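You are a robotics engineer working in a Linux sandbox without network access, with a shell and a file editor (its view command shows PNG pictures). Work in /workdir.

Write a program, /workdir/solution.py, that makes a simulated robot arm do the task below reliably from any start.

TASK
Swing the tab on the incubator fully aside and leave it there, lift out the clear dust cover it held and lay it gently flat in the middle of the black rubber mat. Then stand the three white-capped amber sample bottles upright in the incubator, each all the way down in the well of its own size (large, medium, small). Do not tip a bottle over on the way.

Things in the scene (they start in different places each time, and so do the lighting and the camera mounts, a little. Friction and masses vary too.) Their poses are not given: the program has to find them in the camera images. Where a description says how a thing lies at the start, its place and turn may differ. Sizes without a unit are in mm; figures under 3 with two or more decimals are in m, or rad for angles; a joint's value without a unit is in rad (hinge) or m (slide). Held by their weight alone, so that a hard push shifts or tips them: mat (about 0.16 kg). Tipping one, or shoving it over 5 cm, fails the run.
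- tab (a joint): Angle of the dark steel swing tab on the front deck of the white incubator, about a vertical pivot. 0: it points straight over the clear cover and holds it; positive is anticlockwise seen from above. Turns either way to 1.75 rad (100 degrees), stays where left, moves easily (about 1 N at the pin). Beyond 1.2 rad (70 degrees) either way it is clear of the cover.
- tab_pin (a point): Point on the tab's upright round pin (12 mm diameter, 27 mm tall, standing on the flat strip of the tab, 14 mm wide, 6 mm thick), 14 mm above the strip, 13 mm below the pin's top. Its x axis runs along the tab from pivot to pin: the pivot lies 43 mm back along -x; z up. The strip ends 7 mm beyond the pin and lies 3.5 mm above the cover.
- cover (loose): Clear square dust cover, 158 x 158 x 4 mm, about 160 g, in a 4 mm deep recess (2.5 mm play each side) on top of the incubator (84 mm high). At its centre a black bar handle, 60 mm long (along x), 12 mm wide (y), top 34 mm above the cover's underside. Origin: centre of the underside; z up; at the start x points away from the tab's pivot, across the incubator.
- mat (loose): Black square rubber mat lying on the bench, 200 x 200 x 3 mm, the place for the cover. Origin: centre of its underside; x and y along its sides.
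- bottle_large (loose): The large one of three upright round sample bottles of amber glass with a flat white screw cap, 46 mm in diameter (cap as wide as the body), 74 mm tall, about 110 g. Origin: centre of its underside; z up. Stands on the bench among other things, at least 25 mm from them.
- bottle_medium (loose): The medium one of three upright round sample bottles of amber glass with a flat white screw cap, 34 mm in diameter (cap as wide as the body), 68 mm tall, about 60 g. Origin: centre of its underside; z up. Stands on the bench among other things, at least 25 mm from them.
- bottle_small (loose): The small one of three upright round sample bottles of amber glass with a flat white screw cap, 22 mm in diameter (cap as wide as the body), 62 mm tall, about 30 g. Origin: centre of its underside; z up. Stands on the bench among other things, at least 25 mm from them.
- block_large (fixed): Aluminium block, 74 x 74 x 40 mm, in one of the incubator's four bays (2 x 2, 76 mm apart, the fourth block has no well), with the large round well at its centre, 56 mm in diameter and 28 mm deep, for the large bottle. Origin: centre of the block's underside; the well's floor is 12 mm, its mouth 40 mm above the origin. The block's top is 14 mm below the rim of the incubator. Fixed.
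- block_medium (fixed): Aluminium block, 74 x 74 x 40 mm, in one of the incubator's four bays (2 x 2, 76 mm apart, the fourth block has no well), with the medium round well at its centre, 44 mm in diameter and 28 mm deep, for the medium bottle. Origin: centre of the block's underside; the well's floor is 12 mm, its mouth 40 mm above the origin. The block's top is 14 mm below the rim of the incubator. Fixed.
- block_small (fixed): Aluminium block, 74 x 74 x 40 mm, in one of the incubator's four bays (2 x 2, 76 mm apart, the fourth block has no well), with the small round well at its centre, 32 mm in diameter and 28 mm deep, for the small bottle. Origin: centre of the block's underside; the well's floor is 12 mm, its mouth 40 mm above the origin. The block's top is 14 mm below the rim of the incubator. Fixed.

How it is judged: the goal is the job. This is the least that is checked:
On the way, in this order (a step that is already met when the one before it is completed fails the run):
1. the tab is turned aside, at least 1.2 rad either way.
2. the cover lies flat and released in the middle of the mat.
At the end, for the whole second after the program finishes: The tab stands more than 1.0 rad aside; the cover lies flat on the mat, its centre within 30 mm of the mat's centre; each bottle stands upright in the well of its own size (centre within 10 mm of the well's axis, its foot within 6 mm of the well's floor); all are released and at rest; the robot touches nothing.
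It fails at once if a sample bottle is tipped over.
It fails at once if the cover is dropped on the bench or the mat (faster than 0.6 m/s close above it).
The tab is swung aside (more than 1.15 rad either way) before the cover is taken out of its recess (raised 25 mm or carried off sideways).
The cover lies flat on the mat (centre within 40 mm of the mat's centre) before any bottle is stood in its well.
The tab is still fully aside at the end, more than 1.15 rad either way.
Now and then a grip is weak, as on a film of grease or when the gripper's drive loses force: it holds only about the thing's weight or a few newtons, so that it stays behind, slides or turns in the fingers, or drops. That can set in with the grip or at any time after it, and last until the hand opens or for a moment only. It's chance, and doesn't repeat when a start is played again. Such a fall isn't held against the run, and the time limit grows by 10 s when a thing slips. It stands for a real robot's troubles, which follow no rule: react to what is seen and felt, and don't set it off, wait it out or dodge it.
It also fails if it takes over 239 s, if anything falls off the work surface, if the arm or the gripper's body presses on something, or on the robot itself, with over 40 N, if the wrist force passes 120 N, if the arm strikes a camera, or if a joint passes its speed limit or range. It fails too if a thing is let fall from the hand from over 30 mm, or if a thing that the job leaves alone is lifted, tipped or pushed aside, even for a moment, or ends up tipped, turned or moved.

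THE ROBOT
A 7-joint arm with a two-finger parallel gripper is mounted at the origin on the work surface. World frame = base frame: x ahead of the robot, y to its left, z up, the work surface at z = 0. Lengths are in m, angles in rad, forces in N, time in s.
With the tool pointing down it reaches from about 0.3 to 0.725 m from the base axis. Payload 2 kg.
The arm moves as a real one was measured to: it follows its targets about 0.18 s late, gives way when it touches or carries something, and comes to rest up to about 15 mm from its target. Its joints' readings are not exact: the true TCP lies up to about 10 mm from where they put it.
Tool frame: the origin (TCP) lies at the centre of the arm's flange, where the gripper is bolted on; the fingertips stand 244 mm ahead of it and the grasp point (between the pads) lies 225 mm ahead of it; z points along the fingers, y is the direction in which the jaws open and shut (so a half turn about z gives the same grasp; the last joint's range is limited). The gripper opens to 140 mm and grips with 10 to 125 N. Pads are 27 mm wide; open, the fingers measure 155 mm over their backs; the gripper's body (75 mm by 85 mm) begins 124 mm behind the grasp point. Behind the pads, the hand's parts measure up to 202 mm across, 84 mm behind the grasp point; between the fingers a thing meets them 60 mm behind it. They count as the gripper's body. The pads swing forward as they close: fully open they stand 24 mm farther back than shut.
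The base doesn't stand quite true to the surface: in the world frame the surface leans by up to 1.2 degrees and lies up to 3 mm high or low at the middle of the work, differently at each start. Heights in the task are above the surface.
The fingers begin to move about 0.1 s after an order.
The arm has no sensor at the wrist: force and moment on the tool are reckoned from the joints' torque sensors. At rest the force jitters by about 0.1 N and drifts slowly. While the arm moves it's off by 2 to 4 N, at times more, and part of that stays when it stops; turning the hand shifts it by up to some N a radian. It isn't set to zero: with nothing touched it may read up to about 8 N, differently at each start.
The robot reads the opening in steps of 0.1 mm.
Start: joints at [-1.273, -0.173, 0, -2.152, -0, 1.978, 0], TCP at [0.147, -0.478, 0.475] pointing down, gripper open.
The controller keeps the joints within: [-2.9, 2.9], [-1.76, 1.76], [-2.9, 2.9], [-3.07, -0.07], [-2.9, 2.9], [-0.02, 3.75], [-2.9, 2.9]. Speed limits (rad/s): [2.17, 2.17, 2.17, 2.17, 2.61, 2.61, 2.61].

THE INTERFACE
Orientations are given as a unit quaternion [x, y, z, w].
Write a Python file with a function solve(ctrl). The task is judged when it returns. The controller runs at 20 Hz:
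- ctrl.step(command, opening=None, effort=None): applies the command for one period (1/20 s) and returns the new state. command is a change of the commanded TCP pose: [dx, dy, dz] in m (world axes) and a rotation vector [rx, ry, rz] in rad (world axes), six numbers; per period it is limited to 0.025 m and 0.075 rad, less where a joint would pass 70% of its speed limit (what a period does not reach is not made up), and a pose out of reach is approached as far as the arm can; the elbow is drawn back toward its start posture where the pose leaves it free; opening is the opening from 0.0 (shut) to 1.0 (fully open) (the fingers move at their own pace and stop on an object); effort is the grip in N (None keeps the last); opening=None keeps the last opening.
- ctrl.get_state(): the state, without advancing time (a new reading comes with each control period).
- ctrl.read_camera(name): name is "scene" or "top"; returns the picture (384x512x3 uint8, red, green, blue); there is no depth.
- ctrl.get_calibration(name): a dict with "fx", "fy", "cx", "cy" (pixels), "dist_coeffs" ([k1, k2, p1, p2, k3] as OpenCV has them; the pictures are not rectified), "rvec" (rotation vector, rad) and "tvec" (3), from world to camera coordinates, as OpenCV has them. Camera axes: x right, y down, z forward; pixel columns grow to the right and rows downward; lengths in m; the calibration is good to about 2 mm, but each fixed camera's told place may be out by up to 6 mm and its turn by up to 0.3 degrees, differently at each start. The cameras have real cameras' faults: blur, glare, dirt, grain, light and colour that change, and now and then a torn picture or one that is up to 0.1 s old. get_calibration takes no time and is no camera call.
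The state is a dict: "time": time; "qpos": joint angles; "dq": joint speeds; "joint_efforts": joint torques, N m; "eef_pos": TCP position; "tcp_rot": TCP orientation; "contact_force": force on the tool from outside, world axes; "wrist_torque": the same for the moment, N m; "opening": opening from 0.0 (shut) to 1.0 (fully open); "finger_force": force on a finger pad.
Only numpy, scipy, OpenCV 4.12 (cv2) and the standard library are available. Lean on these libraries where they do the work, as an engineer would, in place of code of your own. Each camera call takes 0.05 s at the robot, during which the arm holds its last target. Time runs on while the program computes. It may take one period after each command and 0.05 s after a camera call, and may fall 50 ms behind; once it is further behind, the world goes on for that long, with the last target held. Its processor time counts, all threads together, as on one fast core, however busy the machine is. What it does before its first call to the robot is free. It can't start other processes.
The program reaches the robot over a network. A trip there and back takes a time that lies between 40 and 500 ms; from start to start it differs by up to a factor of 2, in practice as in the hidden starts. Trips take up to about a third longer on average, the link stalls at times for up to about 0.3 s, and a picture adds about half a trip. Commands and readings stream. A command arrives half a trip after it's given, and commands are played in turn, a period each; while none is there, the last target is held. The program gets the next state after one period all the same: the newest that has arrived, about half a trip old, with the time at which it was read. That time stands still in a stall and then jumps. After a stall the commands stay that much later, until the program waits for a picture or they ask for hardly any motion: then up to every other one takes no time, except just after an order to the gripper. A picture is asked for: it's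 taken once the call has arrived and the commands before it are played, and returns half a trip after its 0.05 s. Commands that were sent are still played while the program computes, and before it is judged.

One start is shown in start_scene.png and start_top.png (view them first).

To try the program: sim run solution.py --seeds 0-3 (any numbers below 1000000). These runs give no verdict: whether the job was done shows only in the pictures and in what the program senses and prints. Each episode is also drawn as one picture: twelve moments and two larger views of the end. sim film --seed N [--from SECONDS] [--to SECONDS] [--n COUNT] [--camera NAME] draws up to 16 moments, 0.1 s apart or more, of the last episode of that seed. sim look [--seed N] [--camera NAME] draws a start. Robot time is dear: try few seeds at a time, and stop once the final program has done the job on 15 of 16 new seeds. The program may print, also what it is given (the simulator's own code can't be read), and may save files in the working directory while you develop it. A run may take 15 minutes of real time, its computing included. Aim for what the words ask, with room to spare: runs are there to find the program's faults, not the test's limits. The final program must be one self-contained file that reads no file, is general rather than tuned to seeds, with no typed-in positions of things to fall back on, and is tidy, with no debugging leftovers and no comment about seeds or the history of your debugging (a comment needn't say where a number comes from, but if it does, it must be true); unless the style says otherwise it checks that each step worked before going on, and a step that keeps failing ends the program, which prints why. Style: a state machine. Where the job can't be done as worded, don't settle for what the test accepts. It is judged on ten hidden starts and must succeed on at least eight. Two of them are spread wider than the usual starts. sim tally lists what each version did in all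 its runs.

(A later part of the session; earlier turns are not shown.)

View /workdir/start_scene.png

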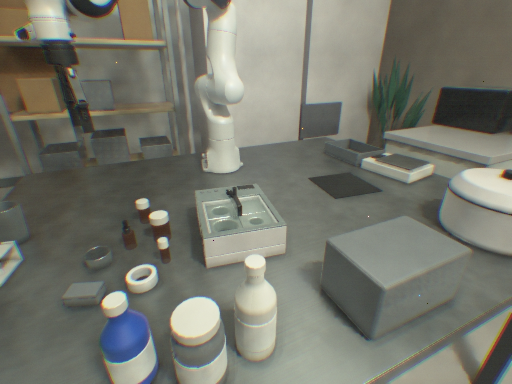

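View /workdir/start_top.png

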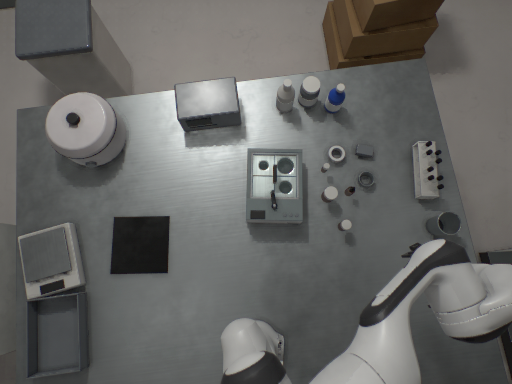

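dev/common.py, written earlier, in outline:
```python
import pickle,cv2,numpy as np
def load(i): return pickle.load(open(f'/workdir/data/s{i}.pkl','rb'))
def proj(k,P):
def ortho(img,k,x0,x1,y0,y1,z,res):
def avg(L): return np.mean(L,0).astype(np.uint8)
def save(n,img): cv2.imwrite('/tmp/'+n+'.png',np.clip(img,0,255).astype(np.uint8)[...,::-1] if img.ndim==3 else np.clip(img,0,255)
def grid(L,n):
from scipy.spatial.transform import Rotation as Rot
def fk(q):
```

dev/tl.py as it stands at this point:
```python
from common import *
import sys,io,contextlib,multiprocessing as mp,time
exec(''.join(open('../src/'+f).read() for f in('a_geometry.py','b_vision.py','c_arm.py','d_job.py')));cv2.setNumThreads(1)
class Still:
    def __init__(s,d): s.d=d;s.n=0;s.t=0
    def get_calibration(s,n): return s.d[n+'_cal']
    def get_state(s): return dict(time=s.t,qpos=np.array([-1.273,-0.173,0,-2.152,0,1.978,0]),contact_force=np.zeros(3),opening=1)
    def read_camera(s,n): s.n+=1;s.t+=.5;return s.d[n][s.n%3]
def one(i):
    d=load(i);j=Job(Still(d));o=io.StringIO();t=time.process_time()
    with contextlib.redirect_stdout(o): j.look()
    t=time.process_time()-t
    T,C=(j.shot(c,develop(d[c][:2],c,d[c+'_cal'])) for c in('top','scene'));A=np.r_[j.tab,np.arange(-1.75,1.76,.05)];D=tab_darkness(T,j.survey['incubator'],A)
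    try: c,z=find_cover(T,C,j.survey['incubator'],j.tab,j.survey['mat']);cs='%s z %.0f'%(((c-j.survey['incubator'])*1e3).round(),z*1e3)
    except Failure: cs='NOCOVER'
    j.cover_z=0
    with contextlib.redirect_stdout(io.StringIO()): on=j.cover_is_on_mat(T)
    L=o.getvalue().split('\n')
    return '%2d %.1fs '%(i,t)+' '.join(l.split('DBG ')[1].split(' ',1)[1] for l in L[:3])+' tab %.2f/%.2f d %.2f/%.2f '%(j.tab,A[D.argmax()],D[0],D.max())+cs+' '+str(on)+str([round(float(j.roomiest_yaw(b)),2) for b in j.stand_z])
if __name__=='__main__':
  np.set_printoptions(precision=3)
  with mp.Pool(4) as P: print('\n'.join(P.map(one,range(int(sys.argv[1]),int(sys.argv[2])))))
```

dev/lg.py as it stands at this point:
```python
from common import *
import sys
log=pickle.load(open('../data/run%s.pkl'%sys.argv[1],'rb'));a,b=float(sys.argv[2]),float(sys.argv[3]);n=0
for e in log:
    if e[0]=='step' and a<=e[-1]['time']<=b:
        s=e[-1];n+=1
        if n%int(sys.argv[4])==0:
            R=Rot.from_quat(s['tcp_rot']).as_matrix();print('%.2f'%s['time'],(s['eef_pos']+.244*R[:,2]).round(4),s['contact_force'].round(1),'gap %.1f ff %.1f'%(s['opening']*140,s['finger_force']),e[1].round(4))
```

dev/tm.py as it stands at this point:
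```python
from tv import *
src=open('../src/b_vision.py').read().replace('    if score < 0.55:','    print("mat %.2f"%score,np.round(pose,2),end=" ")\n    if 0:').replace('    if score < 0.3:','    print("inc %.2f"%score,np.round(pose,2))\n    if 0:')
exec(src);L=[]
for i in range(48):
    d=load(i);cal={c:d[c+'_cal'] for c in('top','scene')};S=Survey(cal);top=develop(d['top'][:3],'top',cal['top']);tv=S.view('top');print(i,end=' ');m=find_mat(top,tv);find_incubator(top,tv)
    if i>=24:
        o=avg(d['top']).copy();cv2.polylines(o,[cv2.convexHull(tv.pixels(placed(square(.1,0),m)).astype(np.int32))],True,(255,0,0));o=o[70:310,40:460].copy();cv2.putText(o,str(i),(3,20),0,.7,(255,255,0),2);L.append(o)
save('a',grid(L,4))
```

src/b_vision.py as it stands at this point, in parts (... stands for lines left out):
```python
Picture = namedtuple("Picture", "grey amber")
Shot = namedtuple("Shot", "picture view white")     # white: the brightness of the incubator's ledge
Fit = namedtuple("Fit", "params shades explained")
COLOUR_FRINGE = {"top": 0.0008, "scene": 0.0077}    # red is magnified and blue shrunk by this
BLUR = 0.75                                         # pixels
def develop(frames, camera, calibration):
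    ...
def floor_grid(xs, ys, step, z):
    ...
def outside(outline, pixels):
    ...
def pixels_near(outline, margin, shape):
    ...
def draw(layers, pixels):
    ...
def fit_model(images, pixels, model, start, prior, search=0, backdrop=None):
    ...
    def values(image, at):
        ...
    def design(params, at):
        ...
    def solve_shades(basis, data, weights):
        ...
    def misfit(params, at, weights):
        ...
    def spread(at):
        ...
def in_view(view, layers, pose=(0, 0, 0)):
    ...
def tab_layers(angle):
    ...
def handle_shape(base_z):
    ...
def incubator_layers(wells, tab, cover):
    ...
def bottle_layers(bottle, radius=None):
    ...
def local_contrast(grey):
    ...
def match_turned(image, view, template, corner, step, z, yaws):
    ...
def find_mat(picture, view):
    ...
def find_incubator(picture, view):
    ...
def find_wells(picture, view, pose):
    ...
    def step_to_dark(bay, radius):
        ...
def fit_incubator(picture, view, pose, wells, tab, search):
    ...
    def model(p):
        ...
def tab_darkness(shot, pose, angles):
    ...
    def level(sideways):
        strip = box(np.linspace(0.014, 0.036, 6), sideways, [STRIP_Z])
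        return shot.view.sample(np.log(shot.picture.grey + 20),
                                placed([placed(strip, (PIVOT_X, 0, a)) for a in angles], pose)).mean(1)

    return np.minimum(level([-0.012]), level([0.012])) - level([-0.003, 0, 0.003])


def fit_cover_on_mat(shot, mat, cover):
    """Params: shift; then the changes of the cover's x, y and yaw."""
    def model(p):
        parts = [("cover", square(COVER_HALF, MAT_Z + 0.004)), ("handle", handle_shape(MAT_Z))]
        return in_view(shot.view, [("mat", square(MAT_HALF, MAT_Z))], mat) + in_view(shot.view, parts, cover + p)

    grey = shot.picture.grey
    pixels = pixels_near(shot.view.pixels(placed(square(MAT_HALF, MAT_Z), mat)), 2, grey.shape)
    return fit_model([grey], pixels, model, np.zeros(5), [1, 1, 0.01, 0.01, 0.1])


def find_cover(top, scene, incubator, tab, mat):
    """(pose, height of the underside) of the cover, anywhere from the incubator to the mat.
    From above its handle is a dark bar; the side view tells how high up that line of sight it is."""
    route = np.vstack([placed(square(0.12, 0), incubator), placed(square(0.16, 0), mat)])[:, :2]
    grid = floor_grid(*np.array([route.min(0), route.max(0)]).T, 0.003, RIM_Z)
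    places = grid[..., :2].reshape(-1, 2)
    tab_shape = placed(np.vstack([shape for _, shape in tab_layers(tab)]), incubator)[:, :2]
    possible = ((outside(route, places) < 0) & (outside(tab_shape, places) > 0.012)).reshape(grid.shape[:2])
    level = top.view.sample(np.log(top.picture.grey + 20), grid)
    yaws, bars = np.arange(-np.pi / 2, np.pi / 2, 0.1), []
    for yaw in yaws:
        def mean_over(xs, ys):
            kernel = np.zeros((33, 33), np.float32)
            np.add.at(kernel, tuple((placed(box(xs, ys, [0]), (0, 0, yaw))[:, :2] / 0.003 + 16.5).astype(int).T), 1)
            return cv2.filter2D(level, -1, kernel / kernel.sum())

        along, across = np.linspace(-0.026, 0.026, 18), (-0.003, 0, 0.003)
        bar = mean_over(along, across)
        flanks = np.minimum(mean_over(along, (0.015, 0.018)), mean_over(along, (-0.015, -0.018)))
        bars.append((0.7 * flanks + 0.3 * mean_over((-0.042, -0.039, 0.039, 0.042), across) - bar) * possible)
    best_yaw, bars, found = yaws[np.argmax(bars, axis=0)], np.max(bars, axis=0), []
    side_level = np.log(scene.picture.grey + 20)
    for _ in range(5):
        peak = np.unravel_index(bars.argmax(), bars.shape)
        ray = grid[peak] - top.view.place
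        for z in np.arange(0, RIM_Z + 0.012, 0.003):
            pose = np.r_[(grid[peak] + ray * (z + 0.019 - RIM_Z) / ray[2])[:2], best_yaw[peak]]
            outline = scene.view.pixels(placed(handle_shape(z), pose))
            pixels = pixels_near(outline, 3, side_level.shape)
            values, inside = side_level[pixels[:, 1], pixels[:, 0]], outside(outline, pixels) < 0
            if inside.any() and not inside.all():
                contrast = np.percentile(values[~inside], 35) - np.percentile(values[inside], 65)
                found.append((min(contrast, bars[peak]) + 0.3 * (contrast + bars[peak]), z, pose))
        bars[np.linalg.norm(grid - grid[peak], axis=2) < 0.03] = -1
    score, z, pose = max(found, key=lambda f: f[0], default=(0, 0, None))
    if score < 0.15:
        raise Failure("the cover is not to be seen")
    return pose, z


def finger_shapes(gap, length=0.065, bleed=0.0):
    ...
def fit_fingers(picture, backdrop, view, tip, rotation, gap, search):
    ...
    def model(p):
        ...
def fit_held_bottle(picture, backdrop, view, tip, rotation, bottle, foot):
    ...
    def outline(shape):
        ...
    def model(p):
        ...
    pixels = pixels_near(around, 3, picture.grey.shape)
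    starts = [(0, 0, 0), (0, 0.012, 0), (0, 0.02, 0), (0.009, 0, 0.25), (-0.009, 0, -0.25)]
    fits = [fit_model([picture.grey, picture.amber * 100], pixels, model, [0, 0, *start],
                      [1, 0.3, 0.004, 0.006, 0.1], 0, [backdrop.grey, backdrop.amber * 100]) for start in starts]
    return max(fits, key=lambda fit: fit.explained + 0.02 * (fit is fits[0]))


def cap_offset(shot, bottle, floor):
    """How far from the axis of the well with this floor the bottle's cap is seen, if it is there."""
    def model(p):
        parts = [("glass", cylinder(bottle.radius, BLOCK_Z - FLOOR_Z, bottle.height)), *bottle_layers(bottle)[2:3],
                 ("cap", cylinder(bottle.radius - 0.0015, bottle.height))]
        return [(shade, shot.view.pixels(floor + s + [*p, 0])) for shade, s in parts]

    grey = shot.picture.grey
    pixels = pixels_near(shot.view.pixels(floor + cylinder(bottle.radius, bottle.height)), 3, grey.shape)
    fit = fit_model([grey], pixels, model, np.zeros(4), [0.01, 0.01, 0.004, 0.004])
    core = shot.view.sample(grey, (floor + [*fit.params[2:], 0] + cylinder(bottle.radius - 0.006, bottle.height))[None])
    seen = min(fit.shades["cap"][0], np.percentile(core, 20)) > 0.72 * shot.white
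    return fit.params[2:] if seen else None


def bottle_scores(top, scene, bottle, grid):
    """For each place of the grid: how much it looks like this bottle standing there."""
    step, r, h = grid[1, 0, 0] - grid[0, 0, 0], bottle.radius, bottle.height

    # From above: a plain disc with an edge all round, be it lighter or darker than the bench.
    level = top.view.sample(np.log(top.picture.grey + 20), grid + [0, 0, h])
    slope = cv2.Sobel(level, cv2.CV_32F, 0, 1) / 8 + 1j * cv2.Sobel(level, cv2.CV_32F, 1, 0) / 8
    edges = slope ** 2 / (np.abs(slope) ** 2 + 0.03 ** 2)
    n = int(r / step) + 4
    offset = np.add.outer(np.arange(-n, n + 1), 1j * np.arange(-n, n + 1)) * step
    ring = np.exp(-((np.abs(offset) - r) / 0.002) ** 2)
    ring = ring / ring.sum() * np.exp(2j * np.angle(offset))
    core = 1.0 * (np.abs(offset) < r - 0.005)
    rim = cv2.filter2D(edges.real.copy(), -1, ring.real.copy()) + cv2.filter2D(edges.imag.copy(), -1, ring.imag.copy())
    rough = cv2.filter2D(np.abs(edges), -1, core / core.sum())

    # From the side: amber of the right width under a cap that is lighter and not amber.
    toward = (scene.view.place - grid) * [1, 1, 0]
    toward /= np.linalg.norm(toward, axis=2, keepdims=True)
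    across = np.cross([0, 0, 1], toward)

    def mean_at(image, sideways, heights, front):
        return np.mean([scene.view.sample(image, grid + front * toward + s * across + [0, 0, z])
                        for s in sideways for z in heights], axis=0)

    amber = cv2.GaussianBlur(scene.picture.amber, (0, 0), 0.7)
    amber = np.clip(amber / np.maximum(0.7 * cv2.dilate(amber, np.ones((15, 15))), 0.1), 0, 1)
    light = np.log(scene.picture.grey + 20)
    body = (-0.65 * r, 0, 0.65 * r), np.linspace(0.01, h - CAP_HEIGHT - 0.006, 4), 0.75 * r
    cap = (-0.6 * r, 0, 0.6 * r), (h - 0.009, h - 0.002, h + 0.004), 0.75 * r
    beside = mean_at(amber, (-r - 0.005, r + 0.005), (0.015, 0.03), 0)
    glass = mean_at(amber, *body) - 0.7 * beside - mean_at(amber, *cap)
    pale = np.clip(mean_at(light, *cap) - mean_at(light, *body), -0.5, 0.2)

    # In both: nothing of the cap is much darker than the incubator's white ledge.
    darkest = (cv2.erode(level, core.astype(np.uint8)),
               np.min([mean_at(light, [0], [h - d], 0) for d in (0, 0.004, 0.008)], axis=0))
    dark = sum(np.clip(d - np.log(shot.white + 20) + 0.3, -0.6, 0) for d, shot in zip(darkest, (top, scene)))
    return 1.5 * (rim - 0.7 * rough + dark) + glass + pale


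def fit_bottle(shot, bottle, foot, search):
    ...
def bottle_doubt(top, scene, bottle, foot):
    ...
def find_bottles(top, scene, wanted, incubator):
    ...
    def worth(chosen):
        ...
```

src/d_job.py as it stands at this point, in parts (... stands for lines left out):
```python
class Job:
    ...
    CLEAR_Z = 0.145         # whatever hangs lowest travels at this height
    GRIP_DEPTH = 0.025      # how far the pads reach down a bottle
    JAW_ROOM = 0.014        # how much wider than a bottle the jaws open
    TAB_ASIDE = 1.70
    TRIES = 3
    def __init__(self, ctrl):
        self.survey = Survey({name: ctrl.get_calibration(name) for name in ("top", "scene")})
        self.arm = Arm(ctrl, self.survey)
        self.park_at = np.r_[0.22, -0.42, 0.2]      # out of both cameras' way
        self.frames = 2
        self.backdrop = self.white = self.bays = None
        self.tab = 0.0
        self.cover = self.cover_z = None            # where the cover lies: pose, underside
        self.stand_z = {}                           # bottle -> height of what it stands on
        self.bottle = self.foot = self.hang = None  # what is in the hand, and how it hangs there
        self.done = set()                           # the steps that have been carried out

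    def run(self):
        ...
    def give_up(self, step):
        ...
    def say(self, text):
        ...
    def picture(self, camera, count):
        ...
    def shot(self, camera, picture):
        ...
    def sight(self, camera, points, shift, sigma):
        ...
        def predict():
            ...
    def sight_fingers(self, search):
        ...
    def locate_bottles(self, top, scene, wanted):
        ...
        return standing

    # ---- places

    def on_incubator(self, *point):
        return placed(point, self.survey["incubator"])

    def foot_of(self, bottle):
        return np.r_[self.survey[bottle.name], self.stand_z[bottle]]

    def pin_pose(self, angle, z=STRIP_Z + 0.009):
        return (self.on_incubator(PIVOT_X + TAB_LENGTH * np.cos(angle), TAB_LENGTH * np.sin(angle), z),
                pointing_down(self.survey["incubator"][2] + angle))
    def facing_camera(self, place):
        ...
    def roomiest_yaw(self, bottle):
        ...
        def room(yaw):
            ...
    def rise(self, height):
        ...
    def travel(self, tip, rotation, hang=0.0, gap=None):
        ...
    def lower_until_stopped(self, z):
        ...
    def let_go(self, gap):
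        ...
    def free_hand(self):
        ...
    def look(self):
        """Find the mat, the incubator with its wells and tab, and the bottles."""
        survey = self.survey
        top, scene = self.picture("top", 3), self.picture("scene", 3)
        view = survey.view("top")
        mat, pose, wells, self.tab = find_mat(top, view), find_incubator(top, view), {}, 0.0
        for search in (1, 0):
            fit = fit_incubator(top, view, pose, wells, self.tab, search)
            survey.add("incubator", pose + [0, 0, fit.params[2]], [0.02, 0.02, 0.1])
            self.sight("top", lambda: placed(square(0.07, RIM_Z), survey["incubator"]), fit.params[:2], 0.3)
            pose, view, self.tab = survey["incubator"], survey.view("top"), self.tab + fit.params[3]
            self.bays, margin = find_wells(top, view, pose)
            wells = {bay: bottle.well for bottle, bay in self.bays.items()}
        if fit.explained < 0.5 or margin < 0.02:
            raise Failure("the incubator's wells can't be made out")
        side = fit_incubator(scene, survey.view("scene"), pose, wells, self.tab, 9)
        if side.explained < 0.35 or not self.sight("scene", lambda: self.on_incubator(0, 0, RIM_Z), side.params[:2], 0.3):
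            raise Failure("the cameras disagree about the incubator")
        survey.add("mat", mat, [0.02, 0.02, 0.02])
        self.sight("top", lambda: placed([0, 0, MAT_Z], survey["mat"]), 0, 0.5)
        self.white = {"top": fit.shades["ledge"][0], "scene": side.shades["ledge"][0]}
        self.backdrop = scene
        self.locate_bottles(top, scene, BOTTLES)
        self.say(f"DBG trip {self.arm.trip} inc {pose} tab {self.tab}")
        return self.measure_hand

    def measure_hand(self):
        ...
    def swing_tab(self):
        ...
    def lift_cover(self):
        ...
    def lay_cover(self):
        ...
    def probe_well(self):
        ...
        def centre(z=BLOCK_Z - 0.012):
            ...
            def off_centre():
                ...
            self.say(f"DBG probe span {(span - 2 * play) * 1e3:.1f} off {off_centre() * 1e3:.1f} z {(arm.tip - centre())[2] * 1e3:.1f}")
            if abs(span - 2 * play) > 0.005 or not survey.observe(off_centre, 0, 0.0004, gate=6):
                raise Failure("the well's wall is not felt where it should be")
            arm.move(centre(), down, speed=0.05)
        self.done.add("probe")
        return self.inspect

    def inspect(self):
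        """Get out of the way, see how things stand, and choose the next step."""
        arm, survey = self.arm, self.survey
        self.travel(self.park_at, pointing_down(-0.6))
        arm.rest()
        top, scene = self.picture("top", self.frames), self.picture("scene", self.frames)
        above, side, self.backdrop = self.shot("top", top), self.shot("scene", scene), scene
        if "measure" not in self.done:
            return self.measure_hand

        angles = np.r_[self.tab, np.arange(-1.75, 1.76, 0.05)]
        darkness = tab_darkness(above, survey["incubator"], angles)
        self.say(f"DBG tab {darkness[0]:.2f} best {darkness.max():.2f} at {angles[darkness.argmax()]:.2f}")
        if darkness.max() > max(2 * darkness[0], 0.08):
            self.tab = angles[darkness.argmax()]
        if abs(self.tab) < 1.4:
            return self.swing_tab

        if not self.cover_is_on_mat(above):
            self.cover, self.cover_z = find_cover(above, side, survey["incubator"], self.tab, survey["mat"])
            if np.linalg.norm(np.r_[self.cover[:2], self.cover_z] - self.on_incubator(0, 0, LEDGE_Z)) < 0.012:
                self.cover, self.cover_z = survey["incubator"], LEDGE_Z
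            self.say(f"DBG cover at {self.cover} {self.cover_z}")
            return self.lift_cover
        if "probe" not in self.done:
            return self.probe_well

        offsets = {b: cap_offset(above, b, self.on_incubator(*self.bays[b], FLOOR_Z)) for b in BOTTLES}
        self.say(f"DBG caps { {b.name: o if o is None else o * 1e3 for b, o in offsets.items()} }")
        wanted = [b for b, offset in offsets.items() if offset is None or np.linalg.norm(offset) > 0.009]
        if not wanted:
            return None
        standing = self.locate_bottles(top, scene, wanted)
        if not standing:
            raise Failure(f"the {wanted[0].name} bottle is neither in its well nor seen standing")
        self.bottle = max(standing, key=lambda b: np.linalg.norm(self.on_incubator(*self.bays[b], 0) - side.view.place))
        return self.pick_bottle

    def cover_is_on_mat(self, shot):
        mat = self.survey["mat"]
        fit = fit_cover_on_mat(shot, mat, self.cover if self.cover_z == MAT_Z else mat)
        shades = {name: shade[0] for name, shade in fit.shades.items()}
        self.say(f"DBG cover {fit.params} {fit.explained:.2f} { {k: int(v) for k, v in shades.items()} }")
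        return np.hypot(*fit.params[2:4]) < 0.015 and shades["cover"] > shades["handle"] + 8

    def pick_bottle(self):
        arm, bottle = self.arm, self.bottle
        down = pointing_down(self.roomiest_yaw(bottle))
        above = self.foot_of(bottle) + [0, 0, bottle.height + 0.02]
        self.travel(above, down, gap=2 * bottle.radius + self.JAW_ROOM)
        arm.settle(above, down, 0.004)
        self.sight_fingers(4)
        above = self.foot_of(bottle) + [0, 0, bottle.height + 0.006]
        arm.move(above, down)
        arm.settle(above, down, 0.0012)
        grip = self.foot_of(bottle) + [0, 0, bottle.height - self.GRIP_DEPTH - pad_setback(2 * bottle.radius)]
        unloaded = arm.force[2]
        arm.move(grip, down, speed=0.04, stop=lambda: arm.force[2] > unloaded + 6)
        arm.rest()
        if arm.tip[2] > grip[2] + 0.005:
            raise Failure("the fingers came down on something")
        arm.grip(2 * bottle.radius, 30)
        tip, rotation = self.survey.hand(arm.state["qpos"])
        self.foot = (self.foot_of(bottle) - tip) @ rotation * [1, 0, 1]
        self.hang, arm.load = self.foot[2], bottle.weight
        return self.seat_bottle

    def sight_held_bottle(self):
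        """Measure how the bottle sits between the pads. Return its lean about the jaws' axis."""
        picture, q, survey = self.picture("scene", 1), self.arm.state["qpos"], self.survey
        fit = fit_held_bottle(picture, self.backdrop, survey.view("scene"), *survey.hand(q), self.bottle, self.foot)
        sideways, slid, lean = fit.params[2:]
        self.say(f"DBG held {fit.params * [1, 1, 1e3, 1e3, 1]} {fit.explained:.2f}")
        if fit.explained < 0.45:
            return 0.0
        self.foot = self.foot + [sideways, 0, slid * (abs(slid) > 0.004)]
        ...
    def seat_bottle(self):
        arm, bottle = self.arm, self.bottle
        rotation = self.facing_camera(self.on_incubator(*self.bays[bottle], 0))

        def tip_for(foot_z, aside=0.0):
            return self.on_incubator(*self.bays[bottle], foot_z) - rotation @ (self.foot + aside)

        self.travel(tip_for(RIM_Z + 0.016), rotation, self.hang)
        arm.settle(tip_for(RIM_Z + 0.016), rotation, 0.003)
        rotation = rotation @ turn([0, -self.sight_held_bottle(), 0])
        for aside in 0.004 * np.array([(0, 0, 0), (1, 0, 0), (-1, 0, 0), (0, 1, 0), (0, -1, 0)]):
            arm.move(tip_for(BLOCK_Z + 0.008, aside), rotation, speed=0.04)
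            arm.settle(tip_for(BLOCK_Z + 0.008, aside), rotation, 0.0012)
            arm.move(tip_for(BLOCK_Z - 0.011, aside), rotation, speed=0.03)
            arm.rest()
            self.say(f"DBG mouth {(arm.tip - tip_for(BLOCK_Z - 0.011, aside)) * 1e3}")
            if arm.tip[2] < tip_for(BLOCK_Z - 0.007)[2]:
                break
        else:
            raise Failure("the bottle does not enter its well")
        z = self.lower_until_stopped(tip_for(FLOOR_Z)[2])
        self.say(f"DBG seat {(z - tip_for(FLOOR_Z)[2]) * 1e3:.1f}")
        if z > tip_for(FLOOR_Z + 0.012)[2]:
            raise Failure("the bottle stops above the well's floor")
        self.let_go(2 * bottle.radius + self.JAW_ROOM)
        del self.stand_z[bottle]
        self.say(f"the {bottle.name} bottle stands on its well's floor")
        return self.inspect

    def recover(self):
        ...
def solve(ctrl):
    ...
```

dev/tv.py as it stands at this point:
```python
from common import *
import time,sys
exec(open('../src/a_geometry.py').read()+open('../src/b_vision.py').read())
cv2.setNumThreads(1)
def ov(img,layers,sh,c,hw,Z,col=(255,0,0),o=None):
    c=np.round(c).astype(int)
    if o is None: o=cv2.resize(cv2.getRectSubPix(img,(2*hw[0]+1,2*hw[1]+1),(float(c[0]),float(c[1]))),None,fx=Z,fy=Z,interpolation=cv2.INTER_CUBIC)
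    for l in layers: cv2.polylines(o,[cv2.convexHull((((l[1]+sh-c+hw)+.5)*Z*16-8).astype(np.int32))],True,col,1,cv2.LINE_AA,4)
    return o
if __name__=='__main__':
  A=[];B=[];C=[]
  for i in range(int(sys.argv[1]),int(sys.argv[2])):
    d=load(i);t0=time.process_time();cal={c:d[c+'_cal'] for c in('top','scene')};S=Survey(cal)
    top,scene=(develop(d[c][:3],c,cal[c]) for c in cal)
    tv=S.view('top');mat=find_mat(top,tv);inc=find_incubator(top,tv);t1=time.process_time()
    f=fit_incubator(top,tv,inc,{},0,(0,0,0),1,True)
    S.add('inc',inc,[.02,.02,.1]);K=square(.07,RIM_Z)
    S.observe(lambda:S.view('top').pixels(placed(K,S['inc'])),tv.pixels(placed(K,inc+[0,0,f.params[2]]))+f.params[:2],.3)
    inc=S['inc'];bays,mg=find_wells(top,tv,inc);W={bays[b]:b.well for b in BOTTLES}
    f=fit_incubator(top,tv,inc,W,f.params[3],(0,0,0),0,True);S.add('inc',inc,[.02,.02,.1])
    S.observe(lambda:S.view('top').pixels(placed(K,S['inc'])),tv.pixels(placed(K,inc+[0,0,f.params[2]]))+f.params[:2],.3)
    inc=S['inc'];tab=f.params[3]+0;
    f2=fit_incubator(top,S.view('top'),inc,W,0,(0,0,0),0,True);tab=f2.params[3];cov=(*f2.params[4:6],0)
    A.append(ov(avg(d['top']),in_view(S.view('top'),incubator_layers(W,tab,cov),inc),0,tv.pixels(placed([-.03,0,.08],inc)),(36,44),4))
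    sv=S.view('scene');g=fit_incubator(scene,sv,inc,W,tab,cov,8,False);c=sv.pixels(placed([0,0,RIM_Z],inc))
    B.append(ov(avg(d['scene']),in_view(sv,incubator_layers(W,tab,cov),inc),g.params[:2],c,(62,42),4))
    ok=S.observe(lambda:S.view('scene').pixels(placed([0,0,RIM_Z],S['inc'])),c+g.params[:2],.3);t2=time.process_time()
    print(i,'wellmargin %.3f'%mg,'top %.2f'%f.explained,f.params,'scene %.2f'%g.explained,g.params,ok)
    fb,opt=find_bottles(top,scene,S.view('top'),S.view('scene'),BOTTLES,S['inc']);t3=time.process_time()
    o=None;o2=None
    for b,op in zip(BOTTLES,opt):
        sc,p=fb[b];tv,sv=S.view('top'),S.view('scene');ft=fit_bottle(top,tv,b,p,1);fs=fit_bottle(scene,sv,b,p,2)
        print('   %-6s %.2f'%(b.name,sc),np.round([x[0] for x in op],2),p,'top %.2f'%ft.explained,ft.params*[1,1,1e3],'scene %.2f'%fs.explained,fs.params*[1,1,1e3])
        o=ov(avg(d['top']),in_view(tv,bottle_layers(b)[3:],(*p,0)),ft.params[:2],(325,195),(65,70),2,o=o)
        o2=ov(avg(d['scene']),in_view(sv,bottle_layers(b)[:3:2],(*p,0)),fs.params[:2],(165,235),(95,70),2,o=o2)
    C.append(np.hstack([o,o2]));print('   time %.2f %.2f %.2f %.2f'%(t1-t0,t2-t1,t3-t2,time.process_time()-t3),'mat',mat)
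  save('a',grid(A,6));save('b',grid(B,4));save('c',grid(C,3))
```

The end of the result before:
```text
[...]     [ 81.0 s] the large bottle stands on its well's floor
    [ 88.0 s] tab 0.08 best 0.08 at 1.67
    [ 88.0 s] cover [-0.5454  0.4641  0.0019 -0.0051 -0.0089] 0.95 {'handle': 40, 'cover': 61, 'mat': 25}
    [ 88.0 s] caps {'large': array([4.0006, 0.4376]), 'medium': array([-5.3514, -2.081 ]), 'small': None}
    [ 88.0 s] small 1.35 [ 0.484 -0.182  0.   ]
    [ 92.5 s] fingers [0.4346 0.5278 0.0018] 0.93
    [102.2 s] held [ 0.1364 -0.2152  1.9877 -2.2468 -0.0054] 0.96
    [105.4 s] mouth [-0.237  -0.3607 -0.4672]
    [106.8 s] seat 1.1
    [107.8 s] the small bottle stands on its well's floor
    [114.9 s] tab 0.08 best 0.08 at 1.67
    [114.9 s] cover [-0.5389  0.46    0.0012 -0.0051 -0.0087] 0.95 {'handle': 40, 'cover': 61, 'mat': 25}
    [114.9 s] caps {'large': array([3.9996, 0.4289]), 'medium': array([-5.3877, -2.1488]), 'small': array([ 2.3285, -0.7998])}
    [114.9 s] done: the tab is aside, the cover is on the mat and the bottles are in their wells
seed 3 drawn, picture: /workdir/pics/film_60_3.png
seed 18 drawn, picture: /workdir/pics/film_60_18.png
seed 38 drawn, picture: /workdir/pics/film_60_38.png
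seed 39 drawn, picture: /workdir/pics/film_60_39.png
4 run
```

```bash
cd /workdir/dev; cp ../solution.py v2.py; python3 -c "
from common import *
L=[]
for sd in (3,39,18):
    log=pickle.load(open('../data/run%d.pkl'%sd,'rb'));T=[e[2] for e in log if e[0]=='pic' and e[1]=='top'];S=[e[2] for e in log if e[0]=='pic' and e[1]=='scene']
    z=lambda im:cv2.resize(im,None,fx=3,fy=3,interpolation=cv2.INTER_CUBIC)
    L+=[z(T[0][110:260,100:320]),z(T[-1][110:260,100:320]),z(S[-1][140:290,190:410])]
save('a',grid(L,3))"
```

View /tmp/a.png

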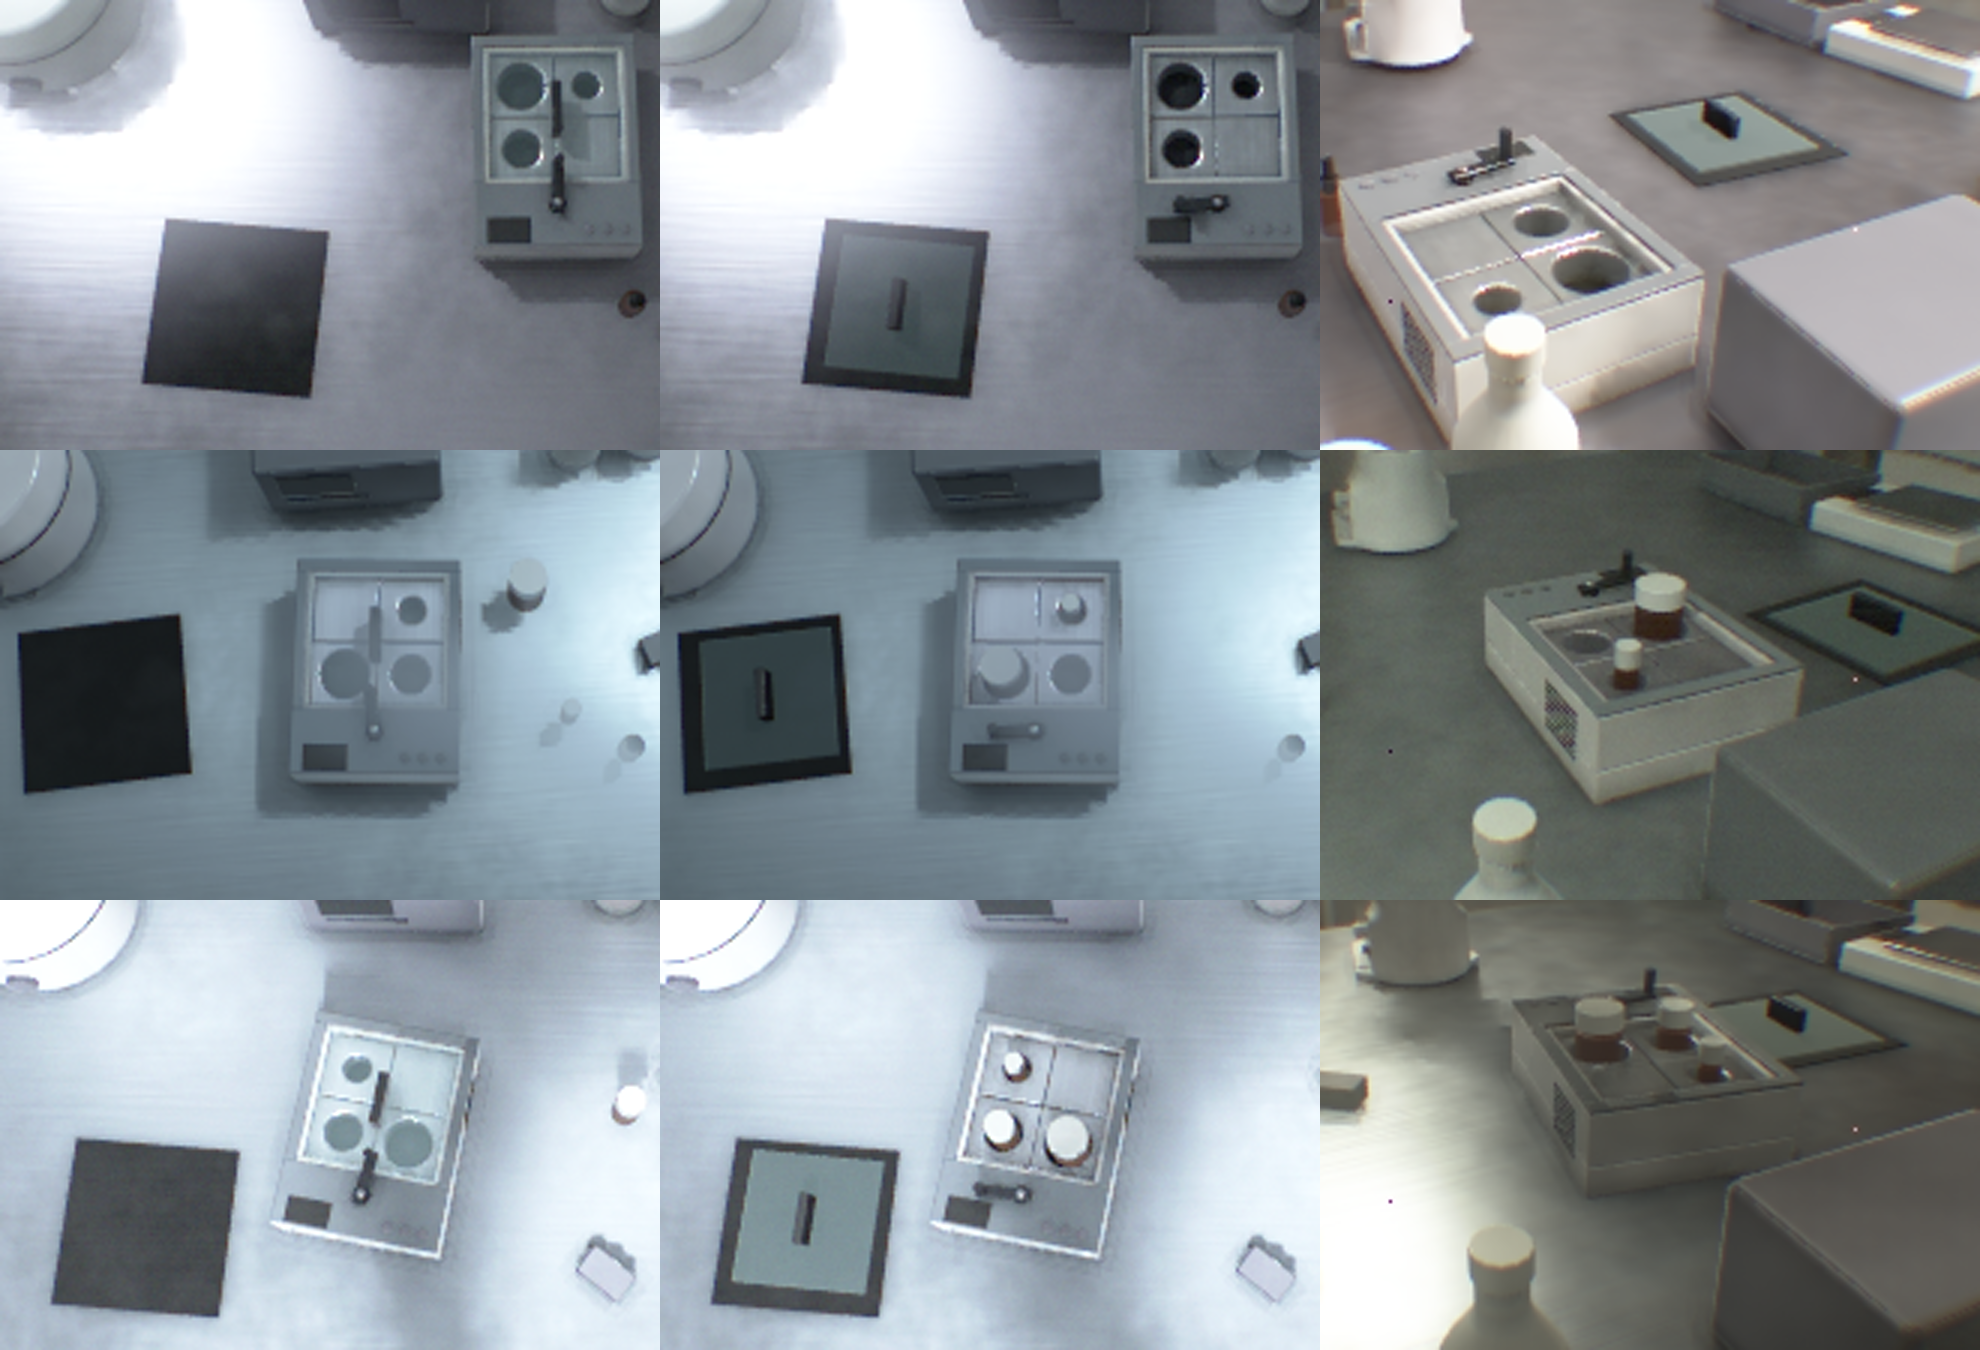

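```bash
cd /workdir/dev; cat > grips.py <<'E'
from common import *
import sys,itertools
for sd in sys.argv[1:]:
    log=[e for e in pickle.load(open('../data/run%s.pkl'%sd,'rb')) if e[0]=='step'];out=[]
    for k,g in itertools.groupby(log,lambda e:(e[2],e[3])):
        g=list(g)
        if k[0]==0 and k[1]!=20 and len(g)>26:
            ff=np.array([e[4]['finger_force'] for e in g[24:]]);gp=np.array([e[4]['opening']*140 for e in g[24:]]);out.append('t%.0f ff %.0f-%.0f gap %.1f-%.1f'%(g[0][4]['time'],ff.min(),ff.max(),gp.min(),gp.max()))
    print(sd,' | '.join(out))
E
python3 grips.py 1 3 11 13 18 38 39
cd ../src; python3 - <<'E'
s=open('b_vision.py').read()
i=s.index("def fit_cover_on_mat");j=s.index("def find_cover")
s=s[:i]+'''def cover_on_mat(shot, mat):
    """(contrast, pose) of the best match for the cover's outline, which is paler than the mat."""
    level, shifts = np.log(shot.picture.grey + 20), floor_grid((-0.03, 0.031), (-0.03, 0.031), 0.003, 0).reshape(-1, 1, 3)
    best = (-np.inf,)
    for yaw in mat[2] + np.arange(-0.3, 0.31, 0.05):
        def along_edges(distance):
            edge = box([distance], np.linspace(-0.06, 0.06, 9), [MAT_Z + 0.004])
            ring = np.vstack([placed(edge, (*mat[:2], yaw + k * np.pi / 2)) for k in range(4)])
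            return shot.view.sample(level, ring + shifts)

        steps = np.clip(along_edges(COVER_HALF - 0.005) - along_edges(COVER_HALF + 0.005), -0.05, 0.3).mean(1)
        best = max(best, (steps.max(), np.r_[mat[:2] + shifts[steps.argmax(), 0, :2], yaw]), key=lambda b: b[0])
    return best


'''+s[j:]
i=s.index("def cap_offset");j=s.index("def bottle_scores")
s=s[:i]+'''def bottle_in_well(top, scene, empty, bottle, floor):
    """Whether the well with this floor shows its bottle, all the way down. From above, the cap is
    paler than the place was in the empty picture. From the side there is amber just over the block
    and none at the cap's height. Glare can spoil either view."""
    def brightening(radii, z):
        points = floor + np.array([cylinder(radius, z) for radius in radii])
        return np.log((top.view.sample(top.picture.grey, points) + 20) / (top.view.sample(empty.grey, points) + 20))

    def amber(*zs):
        line = (scene.view.place - floor) * [1, 1, 0]
        front = box([0.8 * bottle.radius], np.array([-0.4, 0, 0.4]) * bottle.radius, zs)
        return np.median(scene.view.sample(scene.picture.amber, floor + placed(front, (0, 0, np.arctan2(*line[1::-1])))[None]))

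    cap = np.percentile(brightening(np.array([0.3, 0.5, 0.7]) * bottle.radius, bottle.height), 80)
    cap -= np.median(brightening([0.06, 0.08], RIM_Z - FLOOR_Z))
    neck = bottle.height - CAP_HEIGHT
    glass, at_cap = amber(neck - 0.004, neck - 0.008), amber(neck + 0.007, neck + 0.011, neck + 0.015)
    print(f"DBG well {bottle.name} cap {cap:.2f} glass {glass:.2f} at cap {at_cap:.2f}")
    return (cap > 0.12 or glass > 0.1) and at_cap < max(0.08, 0.6 * glass)


'''+s[j:]
s=s.replace('''def find_cover(top, scene, incubator, tab, mat):
    """(pose, height''','''def find_cover(top, scene, incubator, tab, mat):
    """(score, pose, height''').replace('''    score, z, pose = max(found, key=lambda f: f[0], default=(0, 0, None))
    if score < 0.15:
        raise Failure("the cover is not to be seen")
    return pose, z
''','''    return max(found, key=lambda f: f[0], default=(0, None, None))
''').replace("bars[peak]), z, pose))","bars[peak]), pose, z))")
open('b_vision.py','w').write(s)

s=open('d_job.py').read()
s=s.replace('''        survey.add("mat", mat, [0.02, 0.02, 0.02])
        self.sight("top", lambda: placed([0, 0, MAT_Z], survey["mat"]), 0, 0.5)
''','').replace('''        mat, pose, wells, self.tab = find_mat(top, view), find_incubator(top, view), {}, 0.0
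''','''        survey.add("mat", find_mat(top, view), 0.02)
        self.sight("top", lambda: placed([0, 0, MAT_Z], survey["mat"]), 0, 0.5)
        pose, wells, self.tab = find_incubator(top, view), {}, 0.0
''')
i=s.index("    def inspect");j=s.index("    def pick_bottle")
s=s[:i]+'''    def inspect(self):
        """Get out of the way, see how things stand, and choose the next step."""
        self.travel(self.park_at, pointing_down(-0.6))
        self.arm.rest()
        top, scene = (self.shot(camera, self.picture(camera, self.frames)) for camera in ("top", "scene"))
        self.backdrop = scene.picture
        if "measure" not in self.done:
            return self.measure_hand
        if not self.tab_is_aside(top):
            return self.swing_tab
        if not self.cover_is_laid(top, scene):
            return self.lift_cover
        if "probe" not in self.done:
            return self.probe_well
        self.empty = self.empty or top.picture
        standing = self.bottles_left(top, scene)
        if not standing:
            return None
        # The far wells come first, so that no bottle hides the next one from the scene camera.
        self.bottle = max(standing, key=lambda b: np.linalg.norm(self.well_floor(b) - scene.view.place))
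        return self.pick_bottle

    def tab_is_aside(self, top):
        angles = np.arange(-1.75, 1.76, 0.05)
        darkness = tab_darkness(top, self.survey["incubator"], angles)
        self.say(f"DBG tab {darkness[np.abs(angles - self.tab) < 0.15].max():.2f} best {darkness.max():.2f} at {angles[darkness.argmax()]:.2f}")
        if darkness.max() > 0.12 + 1.5 * max(0, *darkness[np.abs(angles - self.tab) < 0.15]):
            self.tab = angles[darkness.argmax()]
        return abs(self.tab) > 1.4

    def cover_is_laid(self, top, scene):
        """Whether the cover lies in the middle of the mat. If not, find where it does lie."""
        incubator, mat = self.survey["incubator"], self.survey["mat"]
        if "cover seen" in self.done:
            return True
        contrast, pose = cover_on_mat(top, mat)
        self.say(f"DBG cover {contrast:.2f} {(pose - mat) * 1e3}")
        if contrast > 0.05 and np.linalg.norm(pose[:2] - mat[:2]) < 0.015:
            self.done |= {"cover", "cover seen"}
            self.say("the cover lies in the middle of the mat")
            return True
        score, pose, z = find_cover(top, scene, incubator, self.tab, mat)
        self.say(f"DBG cover at {score:.2f} {pose} {z}")
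        if score < 0.3 and "cover" in self.done:
            self.say("the cover was felt to lie on the mat, though it is hard to see there")
            self.done.add("cover seen")
            return True
        if score > 0.2 and np.linalg.norm(np.r_[pose[:2], z] - self.on_incubator(0, 0, LEDGE_Z)) > 0.012:
            self.cover, self.cover_z = pose, max(z, 0)
        else:
            self.cover, self.cover_z = incubator, LEDGE_Z
        self.done.discard("cover")
        return False

    def bottles_left(self, top, scene):
        """The bottles that stand outside their wells, found afresh."""
        def in_well(bottle):
            return bottle_in_well(top, scene, self.empty, bottle, self.well_floor(bottle))

        if self.just_seated and in_well(self.just_seated):
            self.seated.add(self.just_seated)
        self.just_seated = None
        wanted = [bottle for bottle in BOTTLES if bottle not in self.seated]
        standing = self.locate_bottles(top.picture, scene.picture, wanted) if wanted else []
        if not standing:
            self.seated.update(filter(in_well, wanted))
            for bottle in set(wanted) - self.seated:
                raise Failure(f"the {bottle.name} bottle is neither in its well nor seen standing")
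        return standing

'''+s[j:]
s=s.replace('''    def foot_of(self''','''    def well_floor(self, bottle):
        return self.on_incubator(*self.bays[bottle], FLOOR_Z)

    def foot_of(self''')
s=s.replace('''        del self.stand_z[bottle]
''','''        del self.stand_z[bottle]
        self.just_seated = bottle
''')
s=s.replace('''        self.backdrop = self.white = self.bays = None
''','''        self.backdrop = self.empty = None           # pictures: the scene without the hand, the wells unfilled
        self.white = self.bays = None
''').replace('''        self.done = set() ''','''        self.seated, self.just_seated = set(), None
        self.done = set() ''')
s=s.replace('''        self.foot = (self.foot_of(bottle) - tip) @ rotation * [1, 0, 1]
''','''        self.foot = (self.foot_of(bottle) - tip) @ rotation * [1, 0, 1]
''')
s=s.replace("self.facing_camera(self.on_incubator(*self.bays[bottle], 0))","self.facing_camera(self.well_floor(bottle))")
open('d_job.py','w').write(s)
E
cd ../dev; cat > tc.py <<'E'
from tl import *
def one(sd):
    log=pickle.load(open('../data/run%s.pkl'%sd,'rb'));d={e[1]+'_cal':e[2] for e in log if e[0]=='cal'}
    P=[(e[1],e[2]) for e in log if e[0]=='pic'];d['top']=[p for c,p in P[:3]];d['scene']=[p for c,p in P[3:6]]
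    j=Job(Still(d));o=io.StringIO()
    with contextlib.redirect_stdout(io.StringIO()): j.look()
    with contextlib.redirect_stdout(o):
      empty=None
      for i in range(len(P)-1):
        if P[i][0]=='top' and P[i+1][0]=='scene':
            T,C=(j.shot(c,develop([p],c,d[c+'_cal'])) for c,p in P[i:i+2]);c,p=cover_on_mat(T,j.survey['mat']);f=find_cover(T,C,j.survey['incubator'],1.7 if i>3 else j.tab,j.survey['mat'])
            print(sd,i,'cover %.2f'%c,((p-j.survey['mat'])*1e3).round(),'scene %.2f'%cover_on_mat(C,j.survey['mat'])[0],'find %.2f'%f[0],f[1].round(3),round(f[2],3))
            if i>3:
                empty=empty or T.picture;print([bottle_in_well(T,C,empty,b,j.well_floor(b)) for b in BOTTLES])
    return o.getvalue().replace('\nDBG well',' |').replace('\n[',' [')
with mp.Pool(4) as P: print(''.join(P.map(one,sys.argv[1:])))
E
OMP_NUM_THREADS=1 python3 tc.py 1 3 11 13 18 38 39 | sed 's/np.True_/T/g;s/np.False_/F/g'
```

```text
1 t18 ff 13-13 gap 11.1-11.1 | t29 ff 42-46 gap 10.2-10.2 | t52 ff 29-30 gap 32.3-32.3 | t75 ff 30-30 gap 20.1-20.1 | t96 ff 30-31 gap 44.3-44.3
3 t19 ff 14-14 gap 11.0-11.0 | t30 ff 43-45 gap 10.1-10.1 | t66 ff 0-0 gap 0.0-0.0 | t83 ff 0-0 gap 0.0-0.0 | t101 ff 0-0 gap 0.0-0.0
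11 t18 ff 13-14 gap 11.0-11.0 | t29 ff 41-42 gap 10.1-10.1 | t53 ff 30-30 gap 32.2-32.2 | t74 ff 30-30 gap 20.1-20.1 | t95 ff 30-32 gap 44.3-44.3
13 t18 ff 13-14 gap 11.0-11.0 | t29 ff 41-42 gap 10.2-10.2 | t52 ff 30-30 gap 20.0-20.0 | t73 ff 29-31 gap 32.2-32.2 | t96 ff 30-31 gap 44.2-44.2
18 t21 ff 14-14 gap 11.0-11.0 | t32 ff 41-42 gap 10.1-10.1 | t72 ff 30-30 gap 32.3-32.3 | t102 ff 30-31 gap 44.3-44.3 | t132 ff 30-32 gap 20.0-20.0
38 t21 ff 13-14 gap 11.0-11.0 | t33 ff 42-43 gap 10.1-10.1 | t73 ff 30-32 gap 32.2-32.2 | t103 ff 30-31 gap 44.3-44.3 | t132 ff 30-31 gap 20.0-20.0
39 t19 ff 13-14 gap 11.0-11.0 | t31 ff 42-43 gap 10.1-10.1 | t68 ff 30-31 gap 44.4-44.4 | t95 ff 30-30 gap 20.1-20.1
1 2 cover 0.00 [   3.   -6. -100.] scene 0.06 find 0.82 [0.591 0.136 0.129] 0.081
1 8 cover 0.26 [ 0.  6. 50.] scene 0.15 find 0.84 [0.393 0.404 0.029] 0.006 | large cap 0.00 glass -0.01 at cap 0.01 | medium cap 0.00 glass 0.02 at cap 0.02 | small cap 0.00 glass -0.03 at cap 0.01 [F, F, F]
1 17 cover 0.30 [-3.  3. -0.] scene 0.16 find 0.85 [0.393 0.404 0.029] 0.006 | large cap 1.14 glass 0.17 at cap 0.00 | medium cap 1.26 glass 0.13 at cap 0.01 | small cap 1.28 glass 0.17 at cap 0.01 [T, T, T]
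3 2 cover 0.01 [ 30.  -9. 200.] scene 0.03 find 0.76 [ 0.645 -0.129  0.029] 0.084
3 8 cover 0.21 [ 0. -6. -0.] scene 0.28 find 0.25 [ 0.603 -0.092 -1.371] 0.057 | large cap 0.00 glass -0.01 at cap -0.00 | medium cap 0.00 glass 0.00 at cap 0.00 | small cap 0.00 glass 0.05 at cap 0.00 [F, F, F]
3 13 cover 0.21 [ 0. -9. -0.] scene 0.28 find 0.44 [ 0.684 -0.089 -1.171] 0.051 | large cap 0.02 glass -0.01 at cap -0.00 | medium cap 0.01 glass 0.00 at cap 0.01 | small cap 0.01 glass 0.05 at cap 0.00 [F, F, F]
3 19 cover 0.21 [ 0. -6. -0.] scene 0.28 find 0.45 [ 0.682 -0.089 -1.171] 0.054 | large cap 0.00 glass -0.01 at cap -0.00 | medium cap 0.03 glass 0.00 at cap 0.01 | small cap 0.00 glass 0.05 at cap 0.00 [F, F, F]
11 2 cover 0.01 [ 6. -3. -0.] scene -0.00 find 0.48 [ 0.556 -0.045 -0.271] 0.081
11 8 cover 0.26 [ -9.  -3. -50.] scene 0.29 find 0.57 [0.522 0.38  0.029] 0.0 | large cap 0.00 glass -0.01 at cap 0.00 | medium cap 0.00 glass -0.01 at cap 0.00 | small cap 0.00 glass 0.01 at cap 0.01 [F, F, F]
11 17 cover 0.30 [-9. -3. -0.] scene 0.28 find 0.59 [0.522 0.38  0.029] 0.0 | large cap 0.78 glass 0.42 at cap 0.02 | medium cap 0.67 glass 0.35 at cap 0.02 | small cap 0.79 glass 0.41 at cap 0.02 [T, T, T]
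13 2 cover 0.02 [ -6. -12.  -0.] scene 0.00 find 0.64 [ 0.568 -0.084 -0.071] 0.081
13 8 cover 0.19 [ 6.  3. -0.] scene 0.26 find 0.26 [ 0.602 -0.123  1.429] 0.054 | large cap 0.00 glass -0.02 at cap -0.00 | medium cap 0.00 glass -0.02 at cap -0.01 | small cap 0.00 glass 0.01 at cap 0.02 [F, F, F]
13 17 cover 0.23 [ 3.  3. -0.] scene 0.25 find 0.52 [ 0.536 -0.104  0.929] 0.009 | large cap 1.20 glass 0.32 at cap 0.02 | medium cap 1.16 glass 0.33 at cap 0.03 | small cap 1.41 glass 0.03 at cap 0.03 [T, T, T]
18 2 cover 0.01 [-9. -9. -0.] scene 0.05 find 0.64 [ 0.535  0.06  -0.171] 0.081
18 8 cover 0.30 [  3.  -6. -50.] scene 0.17 find 0.53 [0.401 0.336 0.029] 0.0 | large cap 0.00 glass 0.03 at cap -0.00 | medium cap 0.00 glass 0.03 at cap 0.03 | small cap 0.00 glass -0.02 at cap 0.01 [F, F, F]
18 14 cover 0.30 [ 0. -6. -0.] scene 0.17 find 0.53 [0.401 0.336 0.029] 0.0 | large cap 0.01 glass 0.03 at cap 0.01 | medium cap 1.26 glass 0.26 at cap 0.03 | small cap 0.01 glass -0.02 at cap 0.01 [F, T, F]
18 20 cover 0.30 [  3.  -6. -50.] scene 0.17 find 0.60 [0.401 0.336 0.029] 0.0 | large cap 1.21 glass 0.23 at cap 0.02 | medium cap 1.27 glass 0.26 at cap 0.03 | small cap 0.01 glass -0.02 at cap 0.01 [T, T, F]
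18 26 cover 0.30 [  3.  -6. -50.] scene 0.17 find 0.59 [0.401 0.336 0.029] 0.0 | large cap 1.21 glass 0.23 at cap 0.03 | medium cap 1.27 glass 0.25 at cap 0.03 | small cap 0.97 glass 0.24 at cap 0.03 [T, T, T]
38 2 cover 0.00 [ 3. -9. -0.] scene 0.01 find 0.69 [ 0.547 -0.032  0.029] 0.078
38 8 cover 0.30 [ 3. -3. -0.] scene 0.19 find 0.51 [0.454 0.432 0.129] 0.0 | large cap 0.00 glass 0.02 at cap 0.01 | medium cap 0.00 glass 0.03 at cap 0.02 | small cap 0.00 glass -0.01 at cap 0.01 [F, F, F]
38 14 cover 0.30 [ 3. -3. -0.] scene 0.19 find 0.54 [0.454 0.432 0.129] 0.0 | large cap 0.00 glass 0.02 at cap 0.01 | medium cap 1.61 glass 0.32 at cap 0.01 | small cap 0.00 glass -0.01 at cap 0.00 [F, T, F]
38 20 cover 0.30 [ 3. -3. -0.] scene 0.19 find 0.52 [0.454 0.432 0.129] 0.0 | large cap 1.38 glass 0.34 at cap 0.01 | medium cap 1.60 glass 0.32 at cap 0.01 | small cap 0.01 glass -0.02 at cap 0.00 [T, T, F]
38 26 cover 0.30 [ 3. -3. -0.] scene 0.19 find 0.52 [0.454 0.43  0.129] 0.003 | large cap 1.38 glass 0.33 at cap 0.01 | medium cap 1.61 glass 0.32 at cap 0.01 | small cap 1.24 glass 0.33 at cap 0.01 [T, T, T]
39 2 cover 0.01 [ 3.  0. -0.] scene 0.01 find 0.11 [ 0.621  0.303 -0.771] 0.0
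39 8 cover 0.30 [ 0. -9. -0.] scene 0.27 find 0.33 [0.62  0.3   1.529] 0.051 | large cap 0.00 glass -0.03 at cap 0.04 | medium cap 0.00 glass 0.03 at cap 0.04 | small cap 0.00 glass -0.01 at cap 0.01 [F, F, F]
39 14 cover 0.30 [ 0. -9. -0.] scene 0.27 find 0.32 [0.62  0.3   1.529] 0.051 | large cap 0.39 glass 0.35 at cap 0.02 | medium cap 0.01 glass 0.02 at cap 0.04 | small cap 0.01 glass -0.02 at cap 0.00 [T, F, F]
39 20 cover 0.30 [ 0. -9. -0.] scene 0.27 find 0.33 [0.62  0.3   1.529] 0.051 | large cap 0.39 glass 0.34 at cap 0.02 | medium cap 0.01 glass 0.02 at cap 0.03 | small cap 0.56 glass 0.36 at cap 0.00 [T, F, T]
```

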